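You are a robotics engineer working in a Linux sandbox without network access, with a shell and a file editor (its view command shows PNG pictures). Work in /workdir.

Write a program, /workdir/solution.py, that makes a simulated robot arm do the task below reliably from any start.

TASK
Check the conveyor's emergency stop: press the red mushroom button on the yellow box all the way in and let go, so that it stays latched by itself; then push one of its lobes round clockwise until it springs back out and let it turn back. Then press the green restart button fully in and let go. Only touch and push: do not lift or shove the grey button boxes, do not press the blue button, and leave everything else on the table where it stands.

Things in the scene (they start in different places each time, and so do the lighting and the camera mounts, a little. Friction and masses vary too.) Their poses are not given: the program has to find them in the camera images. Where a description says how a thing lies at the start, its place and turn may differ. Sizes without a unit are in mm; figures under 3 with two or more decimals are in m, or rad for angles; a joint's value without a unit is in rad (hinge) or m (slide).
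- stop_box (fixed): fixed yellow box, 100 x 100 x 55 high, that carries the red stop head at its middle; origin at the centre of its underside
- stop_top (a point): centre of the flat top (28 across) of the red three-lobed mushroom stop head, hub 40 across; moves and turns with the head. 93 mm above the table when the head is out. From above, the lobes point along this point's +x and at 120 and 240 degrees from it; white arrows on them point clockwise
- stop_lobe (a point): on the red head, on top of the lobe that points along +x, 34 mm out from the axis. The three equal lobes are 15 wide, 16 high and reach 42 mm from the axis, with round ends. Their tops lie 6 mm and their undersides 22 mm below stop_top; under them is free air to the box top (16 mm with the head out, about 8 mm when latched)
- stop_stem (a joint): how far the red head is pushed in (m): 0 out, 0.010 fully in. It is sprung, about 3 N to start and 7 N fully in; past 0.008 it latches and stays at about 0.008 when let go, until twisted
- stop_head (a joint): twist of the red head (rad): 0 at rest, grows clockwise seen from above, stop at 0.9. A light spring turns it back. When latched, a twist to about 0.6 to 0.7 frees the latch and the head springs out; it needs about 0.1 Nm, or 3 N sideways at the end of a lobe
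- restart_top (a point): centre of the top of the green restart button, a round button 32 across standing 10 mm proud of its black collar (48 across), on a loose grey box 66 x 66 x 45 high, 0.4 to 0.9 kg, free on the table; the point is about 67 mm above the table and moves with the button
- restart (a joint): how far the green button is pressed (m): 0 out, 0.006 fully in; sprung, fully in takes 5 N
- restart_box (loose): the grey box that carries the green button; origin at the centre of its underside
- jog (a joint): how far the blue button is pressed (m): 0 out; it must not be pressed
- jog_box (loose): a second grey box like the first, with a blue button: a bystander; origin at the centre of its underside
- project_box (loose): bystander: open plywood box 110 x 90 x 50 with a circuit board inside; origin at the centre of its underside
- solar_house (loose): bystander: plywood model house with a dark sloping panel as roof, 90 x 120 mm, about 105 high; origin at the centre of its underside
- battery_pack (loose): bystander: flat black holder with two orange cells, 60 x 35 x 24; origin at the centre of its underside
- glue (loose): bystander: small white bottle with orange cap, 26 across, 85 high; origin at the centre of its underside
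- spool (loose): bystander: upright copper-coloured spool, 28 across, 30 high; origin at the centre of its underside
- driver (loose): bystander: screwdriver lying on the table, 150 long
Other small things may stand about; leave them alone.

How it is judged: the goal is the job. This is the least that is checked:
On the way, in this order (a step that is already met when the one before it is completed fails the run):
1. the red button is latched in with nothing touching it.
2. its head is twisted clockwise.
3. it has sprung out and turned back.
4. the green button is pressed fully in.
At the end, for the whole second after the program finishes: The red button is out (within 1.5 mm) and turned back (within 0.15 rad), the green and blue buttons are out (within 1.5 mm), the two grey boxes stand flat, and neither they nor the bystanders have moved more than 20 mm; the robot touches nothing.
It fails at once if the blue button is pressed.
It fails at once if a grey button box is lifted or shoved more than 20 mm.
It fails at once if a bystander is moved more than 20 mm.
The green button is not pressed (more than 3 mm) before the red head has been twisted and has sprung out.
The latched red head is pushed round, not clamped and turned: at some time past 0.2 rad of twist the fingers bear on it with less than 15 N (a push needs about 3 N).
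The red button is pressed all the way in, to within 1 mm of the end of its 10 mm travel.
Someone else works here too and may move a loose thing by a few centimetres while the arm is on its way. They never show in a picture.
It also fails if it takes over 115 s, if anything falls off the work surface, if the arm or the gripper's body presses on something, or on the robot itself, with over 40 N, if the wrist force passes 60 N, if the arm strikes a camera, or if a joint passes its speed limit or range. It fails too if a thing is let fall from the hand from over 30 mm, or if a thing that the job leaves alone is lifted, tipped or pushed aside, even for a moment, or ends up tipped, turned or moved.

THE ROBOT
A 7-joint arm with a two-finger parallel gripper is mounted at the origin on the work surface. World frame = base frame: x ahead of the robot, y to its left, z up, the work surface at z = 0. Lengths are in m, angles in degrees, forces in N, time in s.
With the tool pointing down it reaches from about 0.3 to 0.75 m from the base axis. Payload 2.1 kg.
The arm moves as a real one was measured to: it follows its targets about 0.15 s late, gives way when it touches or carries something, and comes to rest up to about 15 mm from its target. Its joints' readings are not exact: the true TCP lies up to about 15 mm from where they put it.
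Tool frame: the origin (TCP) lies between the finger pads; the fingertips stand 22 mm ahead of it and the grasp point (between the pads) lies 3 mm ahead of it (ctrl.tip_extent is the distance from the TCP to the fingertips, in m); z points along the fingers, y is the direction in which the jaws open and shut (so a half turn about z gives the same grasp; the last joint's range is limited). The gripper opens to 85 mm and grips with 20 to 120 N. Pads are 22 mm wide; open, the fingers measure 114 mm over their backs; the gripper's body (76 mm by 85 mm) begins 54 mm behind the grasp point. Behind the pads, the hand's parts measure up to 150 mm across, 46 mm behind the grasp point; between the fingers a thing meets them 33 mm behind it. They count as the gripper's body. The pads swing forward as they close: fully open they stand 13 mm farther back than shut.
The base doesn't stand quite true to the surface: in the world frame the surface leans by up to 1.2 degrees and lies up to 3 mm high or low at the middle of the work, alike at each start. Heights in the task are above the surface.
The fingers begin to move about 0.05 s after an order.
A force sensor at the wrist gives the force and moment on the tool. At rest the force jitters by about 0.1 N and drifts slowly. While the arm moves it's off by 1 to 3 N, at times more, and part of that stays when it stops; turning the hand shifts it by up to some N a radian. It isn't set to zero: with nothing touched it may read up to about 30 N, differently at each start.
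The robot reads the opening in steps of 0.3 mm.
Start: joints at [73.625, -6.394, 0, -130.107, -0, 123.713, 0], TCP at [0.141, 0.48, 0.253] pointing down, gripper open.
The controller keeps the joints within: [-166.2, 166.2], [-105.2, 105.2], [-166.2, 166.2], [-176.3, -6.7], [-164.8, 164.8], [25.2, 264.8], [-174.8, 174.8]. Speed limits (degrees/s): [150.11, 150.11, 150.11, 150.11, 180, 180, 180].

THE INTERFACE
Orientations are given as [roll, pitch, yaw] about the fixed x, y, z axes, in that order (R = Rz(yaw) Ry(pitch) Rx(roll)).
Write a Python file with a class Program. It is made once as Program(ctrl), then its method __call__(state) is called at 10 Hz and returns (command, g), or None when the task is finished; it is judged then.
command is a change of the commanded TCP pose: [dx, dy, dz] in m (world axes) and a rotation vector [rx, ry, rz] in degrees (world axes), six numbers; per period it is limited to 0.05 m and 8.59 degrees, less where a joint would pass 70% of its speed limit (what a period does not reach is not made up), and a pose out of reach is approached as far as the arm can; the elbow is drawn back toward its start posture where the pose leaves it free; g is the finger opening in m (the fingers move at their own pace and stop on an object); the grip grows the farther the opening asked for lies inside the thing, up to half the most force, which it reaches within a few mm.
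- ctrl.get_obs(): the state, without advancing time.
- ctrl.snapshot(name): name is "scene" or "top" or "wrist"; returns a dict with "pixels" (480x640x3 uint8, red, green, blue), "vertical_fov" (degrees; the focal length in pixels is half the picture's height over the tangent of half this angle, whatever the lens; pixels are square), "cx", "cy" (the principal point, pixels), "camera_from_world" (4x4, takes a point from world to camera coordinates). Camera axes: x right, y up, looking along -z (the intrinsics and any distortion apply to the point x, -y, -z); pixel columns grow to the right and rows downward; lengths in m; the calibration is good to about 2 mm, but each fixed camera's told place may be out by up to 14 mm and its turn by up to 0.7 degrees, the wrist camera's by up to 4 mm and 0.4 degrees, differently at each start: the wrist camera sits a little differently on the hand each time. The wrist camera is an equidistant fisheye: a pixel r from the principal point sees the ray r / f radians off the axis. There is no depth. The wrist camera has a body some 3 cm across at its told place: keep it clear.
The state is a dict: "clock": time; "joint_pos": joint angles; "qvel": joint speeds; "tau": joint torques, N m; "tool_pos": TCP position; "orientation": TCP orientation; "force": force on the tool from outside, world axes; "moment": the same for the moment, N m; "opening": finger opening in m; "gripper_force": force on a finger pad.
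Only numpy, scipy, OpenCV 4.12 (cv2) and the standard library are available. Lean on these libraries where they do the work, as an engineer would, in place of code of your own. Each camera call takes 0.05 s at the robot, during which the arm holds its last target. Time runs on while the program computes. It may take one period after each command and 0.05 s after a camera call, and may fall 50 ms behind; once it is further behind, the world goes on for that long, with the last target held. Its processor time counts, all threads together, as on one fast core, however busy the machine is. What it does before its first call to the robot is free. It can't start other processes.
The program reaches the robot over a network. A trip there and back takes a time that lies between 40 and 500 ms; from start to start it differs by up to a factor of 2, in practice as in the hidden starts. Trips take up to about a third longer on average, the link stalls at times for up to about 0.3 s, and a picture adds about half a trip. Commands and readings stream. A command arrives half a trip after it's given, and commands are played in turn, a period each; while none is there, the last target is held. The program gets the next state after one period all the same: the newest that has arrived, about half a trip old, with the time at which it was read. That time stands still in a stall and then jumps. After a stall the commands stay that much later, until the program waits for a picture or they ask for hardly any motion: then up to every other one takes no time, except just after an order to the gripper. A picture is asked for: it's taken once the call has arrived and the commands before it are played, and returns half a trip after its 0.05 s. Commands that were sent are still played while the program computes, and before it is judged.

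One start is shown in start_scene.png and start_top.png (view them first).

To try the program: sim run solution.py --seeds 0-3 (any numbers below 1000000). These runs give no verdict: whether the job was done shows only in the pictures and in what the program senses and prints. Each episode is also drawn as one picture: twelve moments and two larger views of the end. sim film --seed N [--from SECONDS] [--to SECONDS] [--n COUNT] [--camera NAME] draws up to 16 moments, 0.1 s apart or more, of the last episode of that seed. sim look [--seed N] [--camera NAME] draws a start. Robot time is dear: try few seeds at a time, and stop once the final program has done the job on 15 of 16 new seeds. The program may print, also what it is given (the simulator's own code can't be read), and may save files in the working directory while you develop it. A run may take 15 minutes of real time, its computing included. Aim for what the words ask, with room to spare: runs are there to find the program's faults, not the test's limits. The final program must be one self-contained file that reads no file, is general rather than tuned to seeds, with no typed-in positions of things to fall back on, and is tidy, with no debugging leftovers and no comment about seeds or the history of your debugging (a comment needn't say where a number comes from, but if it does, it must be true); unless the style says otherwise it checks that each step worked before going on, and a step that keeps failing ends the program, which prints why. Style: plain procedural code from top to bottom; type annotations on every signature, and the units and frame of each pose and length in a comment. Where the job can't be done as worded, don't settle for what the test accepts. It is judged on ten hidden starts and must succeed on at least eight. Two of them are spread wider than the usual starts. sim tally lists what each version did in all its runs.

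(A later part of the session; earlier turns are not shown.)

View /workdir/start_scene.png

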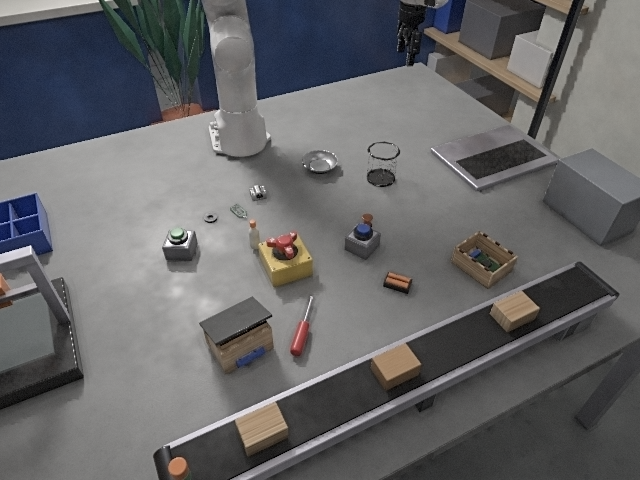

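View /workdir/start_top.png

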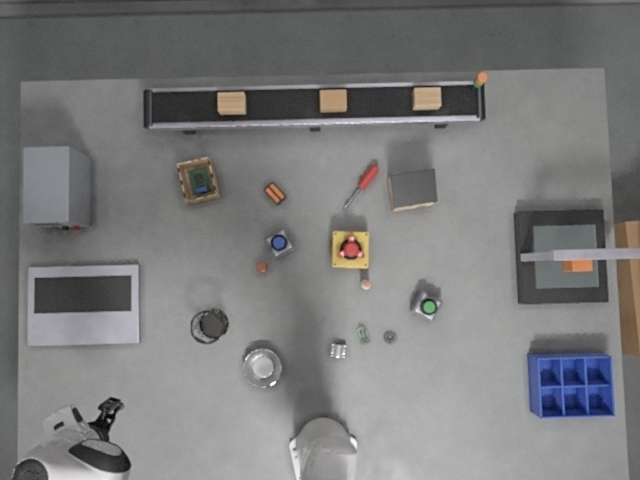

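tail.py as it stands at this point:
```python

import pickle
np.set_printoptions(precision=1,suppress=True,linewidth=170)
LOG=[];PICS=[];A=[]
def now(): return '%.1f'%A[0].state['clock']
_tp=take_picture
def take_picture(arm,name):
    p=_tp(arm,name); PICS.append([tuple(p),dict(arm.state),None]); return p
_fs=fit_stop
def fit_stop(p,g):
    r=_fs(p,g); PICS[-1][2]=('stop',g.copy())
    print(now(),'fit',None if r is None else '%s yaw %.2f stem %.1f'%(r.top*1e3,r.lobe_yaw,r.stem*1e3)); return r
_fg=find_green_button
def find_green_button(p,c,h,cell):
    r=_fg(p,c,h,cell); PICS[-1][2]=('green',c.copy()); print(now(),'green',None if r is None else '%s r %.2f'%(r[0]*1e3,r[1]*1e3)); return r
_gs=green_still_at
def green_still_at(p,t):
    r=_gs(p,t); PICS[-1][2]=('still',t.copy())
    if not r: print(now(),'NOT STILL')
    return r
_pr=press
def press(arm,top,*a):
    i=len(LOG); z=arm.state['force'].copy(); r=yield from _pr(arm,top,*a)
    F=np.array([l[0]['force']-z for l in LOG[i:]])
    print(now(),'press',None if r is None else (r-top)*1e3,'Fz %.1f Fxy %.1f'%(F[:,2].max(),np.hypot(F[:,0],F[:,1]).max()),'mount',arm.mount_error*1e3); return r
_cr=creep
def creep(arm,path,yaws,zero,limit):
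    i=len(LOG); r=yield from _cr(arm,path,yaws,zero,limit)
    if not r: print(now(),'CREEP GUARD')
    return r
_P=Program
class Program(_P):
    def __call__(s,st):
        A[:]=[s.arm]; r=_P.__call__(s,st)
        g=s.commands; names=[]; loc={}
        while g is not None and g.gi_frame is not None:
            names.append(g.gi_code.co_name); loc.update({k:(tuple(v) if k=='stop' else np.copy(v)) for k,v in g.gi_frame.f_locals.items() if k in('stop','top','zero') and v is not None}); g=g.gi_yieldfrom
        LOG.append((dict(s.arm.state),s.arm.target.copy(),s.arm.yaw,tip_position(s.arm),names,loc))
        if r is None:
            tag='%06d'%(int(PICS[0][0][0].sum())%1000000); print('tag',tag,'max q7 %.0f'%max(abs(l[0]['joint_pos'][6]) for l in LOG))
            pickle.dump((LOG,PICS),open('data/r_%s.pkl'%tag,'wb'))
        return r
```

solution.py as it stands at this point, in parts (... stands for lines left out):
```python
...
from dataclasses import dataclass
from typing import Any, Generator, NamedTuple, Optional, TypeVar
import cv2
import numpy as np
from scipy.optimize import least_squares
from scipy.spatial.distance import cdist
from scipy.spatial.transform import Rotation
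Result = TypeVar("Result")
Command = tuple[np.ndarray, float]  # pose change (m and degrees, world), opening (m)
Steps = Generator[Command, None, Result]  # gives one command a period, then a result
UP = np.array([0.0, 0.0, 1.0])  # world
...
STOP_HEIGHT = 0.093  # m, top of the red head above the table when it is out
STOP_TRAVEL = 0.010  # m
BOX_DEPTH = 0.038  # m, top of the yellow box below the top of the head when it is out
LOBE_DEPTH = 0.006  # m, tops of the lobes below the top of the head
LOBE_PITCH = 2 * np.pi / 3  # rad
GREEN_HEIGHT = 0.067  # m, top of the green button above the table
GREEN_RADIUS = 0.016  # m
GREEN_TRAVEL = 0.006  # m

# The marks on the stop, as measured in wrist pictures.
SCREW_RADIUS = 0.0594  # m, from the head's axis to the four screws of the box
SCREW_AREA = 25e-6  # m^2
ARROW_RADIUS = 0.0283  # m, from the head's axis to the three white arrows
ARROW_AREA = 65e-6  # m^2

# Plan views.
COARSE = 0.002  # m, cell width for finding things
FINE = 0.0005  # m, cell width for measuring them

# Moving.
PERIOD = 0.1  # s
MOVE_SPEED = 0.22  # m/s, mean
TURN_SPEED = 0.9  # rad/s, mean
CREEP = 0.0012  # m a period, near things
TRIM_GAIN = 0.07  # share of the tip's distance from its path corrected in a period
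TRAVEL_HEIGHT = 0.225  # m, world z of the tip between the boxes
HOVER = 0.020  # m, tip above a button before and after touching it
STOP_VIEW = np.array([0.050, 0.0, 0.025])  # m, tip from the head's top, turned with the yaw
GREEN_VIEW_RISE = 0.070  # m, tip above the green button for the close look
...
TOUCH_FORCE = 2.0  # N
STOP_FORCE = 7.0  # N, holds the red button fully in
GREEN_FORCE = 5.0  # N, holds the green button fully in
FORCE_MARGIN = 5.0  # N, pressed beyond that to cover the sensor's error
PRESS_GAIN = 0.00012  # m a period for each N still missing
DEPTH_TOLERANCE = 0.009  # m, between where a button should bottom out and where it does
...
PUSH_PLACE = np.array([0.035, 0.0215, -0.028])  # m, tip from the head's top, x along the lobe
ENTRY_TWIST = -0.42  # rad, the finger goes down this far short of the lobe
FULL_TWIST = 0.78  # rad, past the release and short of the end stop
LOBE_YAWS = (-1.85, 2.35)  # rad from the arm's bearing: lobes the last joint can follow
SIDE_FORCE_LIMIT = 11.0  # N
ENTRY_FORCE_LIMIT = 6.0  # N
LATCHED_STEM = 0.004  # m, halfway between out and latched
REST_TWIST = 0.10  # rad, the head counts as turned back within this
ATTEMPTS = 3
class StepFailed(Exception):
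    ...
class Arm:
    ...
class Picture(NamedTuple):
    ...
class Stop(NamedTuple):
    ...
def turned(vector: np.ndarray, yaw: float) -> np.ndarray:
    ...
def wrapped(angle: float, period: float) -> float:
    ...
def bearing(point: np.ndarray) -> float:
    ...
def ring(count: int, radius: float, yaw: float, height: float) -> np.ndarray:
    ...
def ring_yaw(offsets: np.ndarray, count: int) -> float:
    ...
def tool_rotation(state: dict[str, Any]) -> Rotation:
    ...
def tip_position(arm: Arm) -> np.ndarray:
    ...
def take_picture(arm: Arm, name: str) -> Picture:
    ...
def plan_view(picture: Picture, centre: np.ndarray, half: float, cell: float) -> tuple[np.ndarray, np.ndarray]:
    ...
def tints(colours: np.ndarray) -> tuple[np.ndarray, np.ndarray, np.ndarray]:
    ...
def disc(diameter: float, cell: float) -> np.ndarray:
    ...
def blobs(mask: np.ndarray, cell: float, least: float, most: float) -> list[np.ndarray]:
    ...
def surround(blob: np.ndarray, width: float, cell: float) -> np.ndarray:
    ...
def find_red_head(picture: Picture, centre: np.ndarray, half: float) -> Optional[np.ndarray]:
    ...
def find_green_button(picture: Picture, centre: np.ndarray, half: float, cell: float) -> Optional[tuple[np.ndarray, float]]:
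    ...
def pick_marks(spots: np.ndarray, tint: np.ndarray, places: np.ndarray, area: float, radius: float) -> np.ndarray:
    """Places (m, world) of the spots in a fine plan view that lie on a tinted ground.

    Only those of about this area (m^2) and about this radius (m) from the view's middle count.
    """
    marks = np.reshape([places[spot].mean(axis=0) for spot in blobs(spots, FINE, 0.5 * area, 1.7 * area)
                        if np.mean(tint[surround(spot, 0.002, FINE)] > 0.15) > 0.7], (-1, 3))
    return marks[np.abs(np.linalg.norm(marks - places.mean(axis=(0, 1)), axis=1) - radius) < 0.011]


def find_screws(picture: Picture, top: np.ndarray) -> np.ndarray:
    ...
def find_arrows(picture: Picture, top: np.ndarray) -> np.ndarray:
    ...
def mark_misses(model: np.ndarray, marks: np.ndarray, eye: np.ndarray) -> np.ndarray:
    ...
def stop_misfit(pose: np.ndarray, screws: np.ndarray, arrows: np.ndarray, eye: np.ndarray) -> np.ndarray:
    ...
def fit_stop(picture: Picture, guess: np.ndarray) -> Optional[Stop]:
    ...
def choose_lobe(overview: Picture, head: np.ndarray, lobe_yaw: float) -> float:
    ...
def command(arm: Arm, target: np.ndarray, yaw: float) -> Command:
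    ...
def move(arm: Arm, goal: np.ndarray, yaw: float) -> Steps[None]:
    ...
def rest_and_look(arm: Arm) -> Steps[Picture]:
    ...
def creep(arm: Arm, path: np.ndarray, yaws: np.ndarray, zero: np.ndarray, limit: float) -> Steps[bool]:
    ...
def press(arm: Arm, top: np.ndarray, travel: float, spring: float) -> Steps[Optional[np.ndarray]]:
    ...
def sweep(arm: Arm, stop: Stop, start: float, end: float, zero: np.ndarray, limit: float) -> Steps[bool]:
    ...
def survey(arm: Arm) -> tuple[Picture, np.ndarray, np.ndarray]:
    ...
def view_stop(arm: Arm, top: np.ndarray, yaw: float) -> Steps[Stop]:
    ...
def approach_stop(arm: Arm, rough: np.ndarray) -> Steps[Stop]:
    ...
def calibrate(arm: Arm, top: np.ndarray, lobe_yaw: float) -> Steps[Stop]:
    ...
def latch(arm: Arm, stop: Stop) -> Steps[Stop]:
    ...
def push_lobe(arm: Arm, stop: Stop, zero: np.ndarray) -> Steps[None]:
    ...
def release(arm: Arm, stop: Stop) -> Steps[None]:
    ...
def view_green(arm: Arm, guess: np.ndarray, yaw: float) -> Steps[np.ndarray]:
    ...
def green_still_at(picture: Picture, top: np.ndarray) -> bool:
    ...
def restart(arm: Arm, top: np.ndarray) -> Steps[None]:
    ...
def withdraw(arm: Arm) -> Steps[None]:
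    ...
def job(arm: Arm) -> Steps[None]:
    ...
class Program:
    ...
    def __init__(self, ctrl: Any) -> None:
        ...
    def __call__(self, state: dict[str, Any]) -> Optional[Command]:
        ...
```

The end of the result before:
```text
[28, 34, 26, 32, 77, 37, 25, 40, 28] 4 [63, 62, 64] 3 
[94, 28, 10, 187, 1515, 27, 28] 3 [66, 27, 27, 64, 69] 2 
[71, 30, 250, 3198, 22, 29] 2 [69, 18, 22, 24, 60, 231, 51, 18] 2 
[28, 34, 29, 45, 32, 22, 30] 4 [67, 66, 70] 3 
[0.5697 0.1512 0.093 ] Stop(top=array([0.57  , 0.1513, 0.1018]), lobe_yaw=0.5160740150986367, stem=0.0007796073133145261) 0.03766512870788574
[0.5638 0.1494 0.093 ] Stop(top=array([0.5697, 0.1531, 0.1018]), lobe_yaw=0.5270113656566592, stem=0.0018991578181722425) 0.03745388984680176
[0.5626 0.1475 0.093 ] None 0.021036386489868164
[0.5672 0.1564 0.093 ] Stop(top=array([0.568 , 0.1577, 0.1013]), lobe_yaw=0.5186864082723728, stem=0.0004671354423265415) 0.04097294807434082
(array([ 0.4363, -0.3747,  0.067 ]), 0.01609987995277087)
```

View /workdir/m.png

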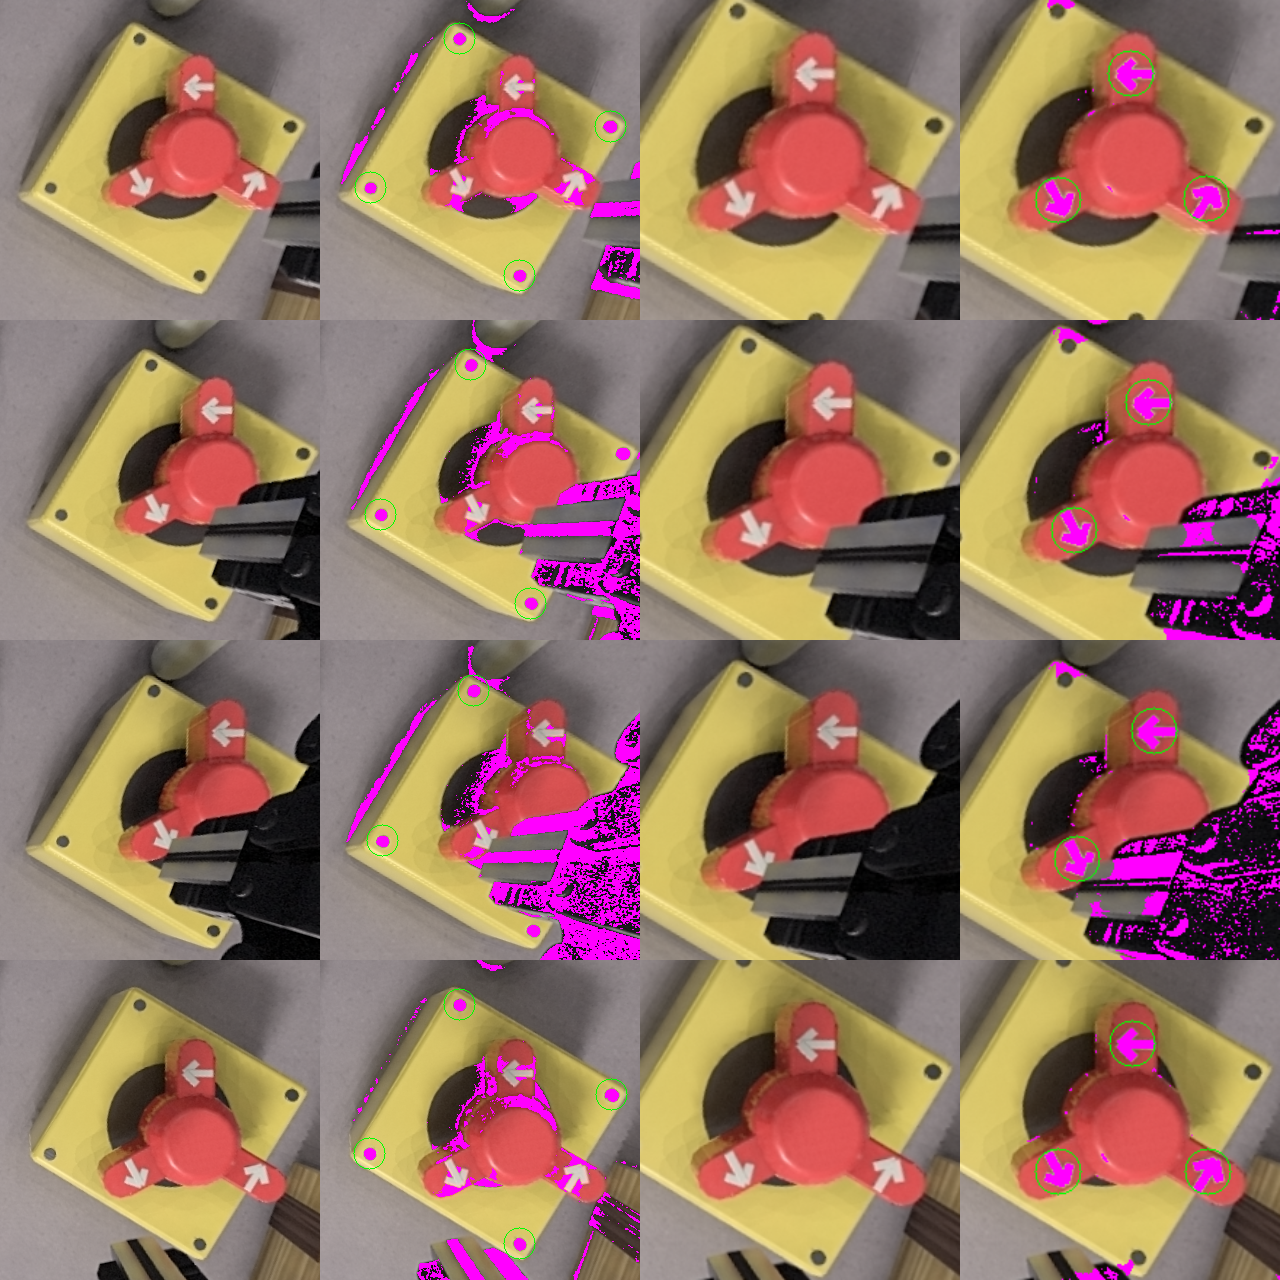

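```bash
cd /workdir; sed -i 's/- radius) < 0.011\]/- radius) < 0.016]/; s/SCREW_AREA = 25e-6/SCREW_AREA = 27e-6/; s/ARROW_AREA = 65e-6/ARROW_AREA = 60e-6/' solution.py; cat solution.py tail.py > dev.py; sim run dev.py --seeds 1
cat > tr.py <<'E'
import pickle,sys,numpy as np,cv2,solution as S,glob,os
np.set_printoptions(precision=1,suppress=True,linewidth=170,floatmode='fixed')
f='data/r_%s.pkl'%sys.argv[1] if len(sys.argv)>1 else max(glob.glob('data/r_*'),key=os.path.getmtime)
L,P=pickle.load(open(f,'rb'))
for st,tg,yaw,tip,names,loc in L[::2]:
    if 'press' in names:
        t=loc['top']; print('%.1f'%st['clock'],names[-1][:5],(tg-t)*1e3,(tip-t)*1e3,st['force']-[0,0,loc['zero']])
    elif 'creep' in names or 'push_lobe' in names:
        t,ly,_=loc['stop']; d=tip-t
        print('%.1f'%st['clock'],names[-2][:5],'cmd %.2f tw %.2f r %.1f z %.1f'%(ly-yaw,S.wrapped(ly-S.bearing(d)+S.bearing(S.PUSH_PLACE),6.283),np.hypot(*d[:2])*1e3,d[2]*1e3),S.turned(st['force']-loc['zero'],-yaw))
im=[cv2.putText(cv2.resize(p[0][0][...,::-1],(480,360)),'%.1f'%p[1]['clock'],(5,20),0,.7,(0,255,255),2) for p in P]
while len(im)%4: im.append(im[0]*0)
cv2.imwrite('m.png',np.vstack([np.hstack(im[k:k+4]) for k in range(0,len(im),4)]))
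E
python3 tr.py
```

View /workdir/m.png

```text
seed 1: ran (80.64 s, 0.07 s of it while the program computed)
  peaks (forces smoothed over 0.04 s; joint_speed as a share of its limit): {'wrist_N': 14.45, 'joint_speed': 0.34}
  printed:
    0.3 green [ 430.2 -334.7   67. ] r 15.26
    4.4 fit [570.  149.3 101.8] yaw 0.52 stem 2.3
    7.1 fit [568.  156.8 101.4] yaw 0.52 stem 0.9
    10.3 fit [562.  158.2 100.9] yaw 0.52 stem 0.5
    18.2 press [ -2.8  -1.1 -11.7] Fz 14.0 Fxy 5.6 mount [-2.7 -3.4  0. ]
    20.0 fit [564.1 154.7 101. ] yaw 0.52 stem 8.5
    29.9 fit [562.9 156.6 100.7] yaw -0.30 stem -0.6
    36.3 fit [564.1 154.8 101. ] yaw 0.52 stem 0.7
    42.9 green [ 435.3 -371.2   67. ] r 15.89
    45.0 green [ 434.8 -369.3   65. ] r 15.52
    51.9 press None Fz 12.3 Fxy 3.4 mount [-2.7 -3.4  0. ]
    55.1 green [ 438.  -374.2   58.5] r 16.38
    57.1 green [ 436.7 -371.2   65.6] r 15.45
    64.1 press None Fz 11.5 Fxy 3.3 mount [-2.7 -3.4  0. ]
    67.3 green [ 440.  -376.2   58.1] r 16.40
    69.3 green [ 438.6 -373.1   65.6] r 15.47
    76.4 press None Fz 12.7 Fxy 4.0 mount [-2.7 -3.4  0. ]
    Stopped: the green button could not be pressed fully in.
    tag 276246 max q7 158
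seed 1 drawn, picture: /workdir/pics/film_3_1.png
1 run
12.2 press [ 0.4 -0.2 17.6] [-3.0  1.4 18.3] [ 0.8 -2.7 -0.1]
12.4 press [ 0.8 -0.4 15.2] [-3.0  1.4 18.3] [ 0.9 -2.7 -0.1]
12.6 press [ 1.3 -0.6 12.8] [-3.0  1.3 18.3] [ 0.8 -2.5 -0.1]
12.8 press [ 1.7 -0.7 10.4] [-3.0  0.6 17.6] [ 0.6 -2.6  0.3]
13.0 press [ 2.2 -0.7  8.0] [-3.8 -0.1 15.0] [ 1.3 -2.9  0.3]
13.2 press [ 2.8 -0.6  5.6] [-4.6 -0.7 12.5] [ 0.8 -2.4  0.2]
13.4 press [ 3.5 -0.5  3.2] [-5.3 -1.2 10.4] [ 0.9 -2.3  0.1]
13.6 press [ 4.3 -0.3  0.8] [-5.5 -1.5  8.2] [ 1.0 -2.7  0.1]
13.8 press [ 5.0 -0.1 -1.6] [-5.3 -1.6  6.0] [ 1.2 -2.7 -0.0]
14.0 press [ 5.7  0.2 -4.0] [-4.7 -1.5  3.5] [ 1.0 -2.6  0.2]
14.2 press [ 6.3  0.4 -6.4] [-3.9 -1.4  1.2] [ 1.3 -2.6  0.7]
14.4 press [ 6.5  0.4 -8.8] [-3.1 -1.2 -1.3] [-0.1 -2.8  3.4]
14.6 press [  6.5   0.4 -11.2] [-3.0 -1.2 -1.4] [-1.5 -3.1  3.6]
14.8 press [  6.5   0.4 -13.6] [-3.1 -1.2 -2.2] [-0.6 -2.9  4.0]
15.0 press [  6.5   0.4 -15.9] [-3.0 -1.2 -3.9] [-0.8 -3.0  4.8]
15.2 press [  6.5   0.4 -18.0] [-3.0 -1.2 -5.9] [-1.1 -3.2  5.2]
15.4 press [  6.5   0.4 -19.9] [-3.0 -1.2 -7.4] [-1.1 -3.1  6.1]
15.6 press [  6.5   0.4 -21.8] [-2.9 -1.1 -9.1] [-1.6 -3.2  6.5]
15.8 press [  6.5   0.4 -23.6] [ -2.9  -1.1 -10.9] [-1.6 -2.8  6.7]
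16.0 press [  6.5   0.4 -24.7] [ -2.8  -1.1 -11.5] [-3.2 -3.4  9.5]
16.2 press [  6.5   0.4 -25.6] [ -2.8  -1.1 -11.5] [-3.4 -3.4 10.6]
16.4 press [  6.5   0.4 -26.2] [ -2.8  -1.1 -11.6] [-3.2 -3.4 11.8]
16.6 rest_ [  6.5   0.4 -26.2] [ -2.8  -1.1 -11.6] [-3.4 -3.3 12.7]
16.8 rest_ [  6.5   0.4 -26.2] [ -2.8  -1.1 -11.7] [-3.6 -3.3 13.4]
17.5 move [  6.5   0.4 -23.6] [ -2.8  -1.1 -11.7] [-3.6 -3.4 13.9]
17.7 move [ 6.5  0.4 -8.0] [ -2.8  -1.1 -11.7] [-3.7 -3.3 13.9]
17.9 move [ 6.5  0.4 10.8] [ -2.8  -1.1 -11.7] [-3.7 -3.3 14.0]
18.1 move [ 6.5  0.4 20.0] [ -2.6  -1.1 -11.5] [-4.7 -3.7 11.3]
21.6 creep cmd -0.42 tw -0.42 r 46.6 z 9.1 [0.0 0.0 0.0]
21.8 creep cmd -0.42 tw -0.42 r 46.6 z 9.1 [ 0.1  0.0 -0.0]
22.0 creep cmd -0.42 tw -0.42 r 46.6 z 9.1 [ 0.2 -0.1 -0.2]
22.2 creep cmd -0.42 tw -0.42 r 46.5 z 9.0 [-0.1  0.1 -0.0]
22.4 creep cmd -0.42 tw -0.42 r 46.2 z 7.3 [ 0.1  0.3 -0.1]
22.6 creep cmd -0.42 tw -0.42 r 45.8 z 4.1 [0.1 0.1 0.1]
22.8 creep cmd -0.42 tw -0.42 r 45.3 z 1.3 [-0.0  0.1  0.1]
23.0 creep cmd -0.42 tw -0.42 r 44.9 z -1.1 [ 0.2 -0.1 -0.1]
23.2 creep cmd -0.42 tw -0.42 r 44.6 z -3.5 [-0.4  0.2 -0.1]
23.4 creep cmd -0.42 tw -0.42 r 44.3 z -6.1 [ 0.1 -0.0 -0.1]
23.6 creep cmd -0.42 tw -0.43 r 43.9 z -8.8 [ 0.4  0.3 -0.2]
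23.8 creep cmd -0.42 tw -0.43 r 43.5 z -11.1 [-0.4  0.4 -0.1]
24.0 creep cmd -0.42 tw -0.43 r 43.0 z -13.8 [-0.1  0.0 -0.2]
24.2 creep cmd -0.42 tw -0.43 r 42.6 z -16.0 [ 0.3 -0.1  0.1]
24.4 creep cmd -0.42 tw -0.43 r 42.3 z -18.6 [-0.0  0.3 -0.2]
24.6 creep cmd -0.39 tw -0.43 r 42.0 z -21.1 [ 0.3 -0.0 -0.4]
24.8 creep cmd -0.33 tw -0.43 r 41.8 z -23.6 [ 0.2 -0.0 -0.2]
25.0 creep cmd -0.28 tw -0.43 r 41.6 z -26.3 [-0.2  0.1 -0.2]
25.2 creep cmd -0.22 tw -0.42 r 41.5 z -28.1 [-0.0  0.3  0.1]
25.4 creep cmd -0.16 tw -0.36 r 41.1 z -28.5 [0.4 0.3 0.2]
25.6 creep cmd -0.11 tw -0.27 r 40.8 z -28.6 [-0.3  0.7 -0.2]
25.8 creep cmd -0.05 tw -0.20 r 40.8 z -28.7 [-0.5  0.2  0.2]
26.0 creep cmd 0.01 tw -0.14 r 40.9 z -28.7 [-0.6  0.6 -0.0]
26.2 creep cmd 0.07 tw -0.09 r 40.9 z -28.5 [-0.9  0.3 -0.5]
26.4 creep cmd 0.12 tw -0.03 r 40.9 z -28.4 [-0.6  0.7 -0.7]
26.6 creep cmd 0.18 tw 0.03 r 40.8 z -28.3 [-0.5  0.6 -0.6]
26.8 creep cmd 0.24 tw 0.07 r 41.0 z -28.3 [-0.2  1.5  0.5]
27.0 creep cmd 0.29 tw 0.12 r 41.2 z -28.2 [-0.5  1.0  0.4]
27.2 creep cmd 0.35 tw 0.18 r 41.2 z -28.2 [-1.0  1.3  0.4]
27.4 creep cmd 0.41 tw 0.24 r 41.2 z -28.2 [-0.9  1.3  0.4]
27.6 creep cmd 0.47 tw 0.28 r 41.6 z -28.1 [-1.4  2.5  0.3]
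27.8 creep cmd 0.52 tw 0.33 r 41.7 z -28.1 [-1.0  3.1  1.2]
28.0 creep cmd 0.58 tw 0.40 r 41.6 z -28.1 [-1.1  2.4  0.9]
28.2 creep cmd 0.64 tw 0.46 r 41.6 z -28.0 [-1.6  2.7  0.9]
28.4 creep cmd 0.69 tw 0.53 r 41.6 z -28.0 [-1.8  3.3  1.2]
28.6 creep cmd 0.75 tw 0.60 r 41.4 z -27.8 [-2.2  2.5  0.2]
28.8 push_ cmd 0.78 tw 0.66 r 41.2 z -27.8 [-1.3  2.7  1.1]
29.0 push_ cmd 0.78 tw 0.73 r 41.2 z -27.8 [-1.5  2.8  1.5]
29.2 push_ cmd 0.78 tw 0.79 r 41.2 z -27.8 [-0.9  3.9  0.9]
30.0 creep cmd 0.72 tw 0.83 r 41.0 z -27.8 [-0.2  3.4  1.8]
30.2 creep cmd 0.67 tw 0.83 r 41.0 z -27.8 [0.0 3.5 1.6]
30.4 creep cmd 0.61 tw 0.83 r 41.0 z -27.8 [-0.1  3.3  1.9]
30.6 creep cmd 0.55 tw 0.83 r 41.0 z -27.8 [-1.6  3.1  1.7]
30.8 creep cmd 0.49 tw 0.83 r 40.4 z -27.9 [-0.1  4.1  2.3]
31.0 creep cmd 0.44 tw 0.81 r 39.9 z -28.1 [-0.5  3.4  3.0]
31.2 creep cmd 0.38 tw 0.78 r 39.4 z -28.8 [0.4 2.2 2.3]
31.4 creep cmd 0.32 tw 0.73 r 39.0 z -30.0 [0.9 2.4 2.7]
31.6 creep cmd 0.27 tw 0.68 r 38.5 z -30.9 [0.8 2.3 1.9]
31.8 creep cmd 0.21 tw 0.63 r 38.0 z -31.9 [1.0 2.3 2.4]
32.0 creep cmd 0.15 tw 0.57 r 37.8 z -32.2 [1.5 2.4 1.7]
32.2 creep cmd 0.09 tw 0.50 r 37.9 z -32.1 [1.4 2.4 1.2]
32.4 creep cmd 0.04 tw 0.44 r 37.8 z -32.1 [1.2 1.1 0.2]
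32.6 creep cmd -0.02 tw 0.39 r 37.7 z -32.1 [1.5 1.2 0.0]
32.8 creep cmd -0.08 tw 0.32 r 37.8 z -32.0 [ 1.8  0.9 -0.0]
33.0 creep cmd -0.13 tw 0.25 r 37.5 z -31.9 [ 1.7  1.1 -0.2]
33.2 creep cmd -0.19 tw 0.18 r 37.0 z -31.5 [ 0.8  1.2 -0.4]
33.4 creep cmd -0.25 tw 0.11 r 36.6 z -31.0 [ 1.0  1.4 -1.5]
33.6 creep cmd -0.31 tw 0.04 r 36.2 z -30.3 [ 1.0  0.8 -1.1]
33.8 creep cmd -0.36 tw -0.02 r 36.0 z -29.7 [ 0.1  0.7 -1.3]
34.0 creep cmd -0.42 tw -0.08 r 35.8 z -29.1 [-0.2  0.8 -0.7]
47.6 press [ 0.2 -0.3 17.6] [-1.2  2.3 17.9] [-1.7 -4.1 -0.0]
47.8 press [ 0.3 -0.6 15.2] [-1.2  2.3 17.9] [-1.7 -3.8  0.1]
48.0 press [ 0.5 -1.0 12.8] [-1.2  2.3 17.9] [-1.6 -4.0 -0.0]
48.2 press [ 0.7 -1.3 10.4] [-1.3  2.2 17.8] [-1.3 -3.9 -0.0]
48.4 press [ 0.9 -1.6  8.0] [-1.4  2.1 16.8] [-1.3 -3.7  0.1]
48.6 press [ 1.0 -1.9  5.6] [-1.4  1.9 13.6] [-1.3 -4.1  0.1]
48.8 press [ 1.2 -2.1  3.2] [-1.4  1.7 11.2] [-1.2 -3.7  0.5]
49.0 press [ 1.3 -2.2  0.8] [-1.3  1.7 10.5] [-1.8 -3.6  2.0]
49.2 press [ 1.3 -2.2 -1.4] [-1.3  1.7  8.9] [-1.9 -3.4  2.7]
49.4 press [ 1.3 -2.2 -3.5] [-1.3  1.7  7.2] [-2.1 -3.1  3.4]
49.6 press [ 1.3 -2.2 -5.4] [-1.3  1.7  6.0] [-2.3 -2.8  4.5]
49.8 press [ 1.3 -2.2 -6.7] [-1.2  1.7  4.8] [-3.3 -2.2  8.2]
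50.0 press [ 1.3 -2.2 -7.6] [-1.2  1.7  4.8] [-3.4 -2.2  8.4]
50.2 press [ 1.3 -2.2 -8.2] [-1.3  1.7  4.7] [-3.5 -2.2  9.9]
50.4 rest_ [ 1.3 -2.2 -8.2] [-1.3  1.7  4.7] [-3.7 -2.0 10.8]
50.6 rest_ [ 1.3 -2.2 -8.2] [-1.3  1.7  4.7] [-3.9 -1.8 11.7]
51.3 move [ 1.3 -2.2 -6.1] [-1.3  1.7  4.6] [-3.8 -1.6 12.1]
51.5 move [ 1.3 -2.2  5.9] [-1.3  1.7  4.6] [-4.0 -1.7 12.3]
51.7 move [ 1.3 -2.2 17.9] [-1.3  1.7  4.6] [-3.8 -1.6 12.2]
59.7 press [ 0.1 -0.1 18.8] [-1.7  1.7 17.9] [-1.4 -3.8  0.0]
59.9 press [ 0.4 -0.4 16.4] [-1.7  1.7 17.9] [-1.5 -3.8 -0.0]
60.1 press [ 0.6 -0.6 14.0] [-1.7  1.7 17.9] [-1.4 -3.9 -0.0]
60.3 press [ 0.9 -0.8 11.6] [-1.7  1.7 17.9] [-1.5 -3.9 -0.1]
60.5 press [ 1.1 -1.1  9.2] [-1.8  1.7 17.7] [-1.7 -4.1 -0.0]
60.6 press [ 1.3 -1.3  6.8] [-1.8  1.7 15.6] [-1.4 -3.6  0.0]
60.9 press [ 1.6 -1.5  4.4] [-1.7  1.6 12.6] [-1.5 -4.1  0.2]
61.1 press [ 1.8 -1.8  2.0] [-1.6  1.5 11.0] [-1.9 -3.3  1.8]
61.3 press [ 1.9 -1.9 -0.4] [-1.6  1.5 10.0] [-1.6 -3.1  2.3]
61.5 press [ 1.9 -1.9 -2.5] [-1.6  1.5  8.1] [-1.9 -3.1  3.4]
61.7 press [ 1.9 -1.9 -4.4] [-1.5  1.5  6.8] [-2.3 -2.7  4.3]
61.9 press [ 1.9 -1.9 -5.7] [-1.5  1.5  5.2] [-3.0 -1.9  8.6]
62.1 press [ 1.9 -1.9 -6.7] [-1.5  1.5  5.2] [-3.4 -1.7  8.2]
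62.3 press [ 1.9 -1.9 -7.4] [-1.5  1.5  5.1] [-3.5 -1.6  9.5]
62.5 rest_ [ 1.9 -1.9 -7.6] [-1.5  1.5  5.1] [-3.4 -1.6 10.1]
62.7 rest_ [ 1.9 -1.9 -7.6] [-1.5  1.5  5.0] [-3.5 -1.6 11.0]
62.9 rest_ [ 1.9 -1.9 -7.6] [-1.5  1.5  5.0] [-3.6 -1.7 11.4]
63.6 move [ 1.9 -1.9 -0.5] [-1.5  1.5  5.0] [-3.7 -1.4 11.5]
63.8 move [ 1.9 -1.9 12.8] [-1.5  1.5  5.0] [-3.6 -1.5 11.5]
64.0 move [ 1.9 -1.9 20.0] [-1.5  1.5  5.0] [-3.6 -1.5 11.4]
72.0 press [ 0.3 -0.2 17.6] [-1.9  1.5 17.9] [-1.4 -3.8  0.0]
72.2 press [ 0.5 -0.4 15.2] [-1.9  1.5 17.9] [-1.2 -3.8  0.2]
72.4 press [ 0.8 -0.6 12.8] [-1.9  1.5 17.9] [-1.3 -3.9 -0.1]
72.6 press [ 1.0 -0.9 10.4] [-1.9  1.5 17.9] [-1.2 -3.9  0.1]
72.8 press [ 1.3 -1.1  8.0] [-1.9  1.6 17.0] [-1.1 -3.4  0.4]
73.0 press [ 1.6 -1.3  5.6] [-1.9  1.5 14.1] [-1.4 -4.0  0.2]
73.2 press [ 1.8 -1.5  3.2] [-1.7  1.4 11.4] [-1.9 -3.6  0.4]
73.4 press [ 2.1 -1.7  0.8] [-1.7  1.4 10.7] [-1.9 -3.5  1.7]
73.6 press [ 2.1 -1.7 -1.5] [-1.7  1.4  9.2] [-2.0 -3.2  2.6]
73.7 press [ 2.1 -1.7 -3.6] [-1.7  1.4  7.9] [-2.0 -3.0  3.2]
74.0 press [ 2.1 -1.7 -5.5] [-1.6  1.4  6.0] [-2.3 -2.5  4.3]
74.2 press [ 2.1 -1.7 -7.0] [-1.6  1.4  5.1] [-2.9 -2.3  6.3]
74.4 press [ 2.1 -1.7 -8.2] [-1.6  1.4  5.0] [-3.1 -2.1  7.5]
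74.6 press [ 2.1 -1.7 -9.0] [-1.6  1.4  4.9] [-3.4 -2.1  9.1]
74.8 rest_ [ 2.1 -1.7 -9.0] [-1.6  1.4  4.9] [-3.9 -1.7 11.0]
75.0 rest_ [ 2.1 -1.7 -9.0] [-1.6  1.4  4.8] [-4.0 -1.6 11.9]
75.8 move [ 2.1 -1.7 -6.9] [-1.6  1.4  4.8] [-4.1 -1.4 12.6]
76.0 move [ 2.1 -1.7  5.5] [-1.6  1.4  4.8] [-4.2 -1.4 12.5]
76.2 move [ 2.1 -1.7 17.8] [-1.6  1.4  4.8] [-4.1 -1.5 12.5]
```

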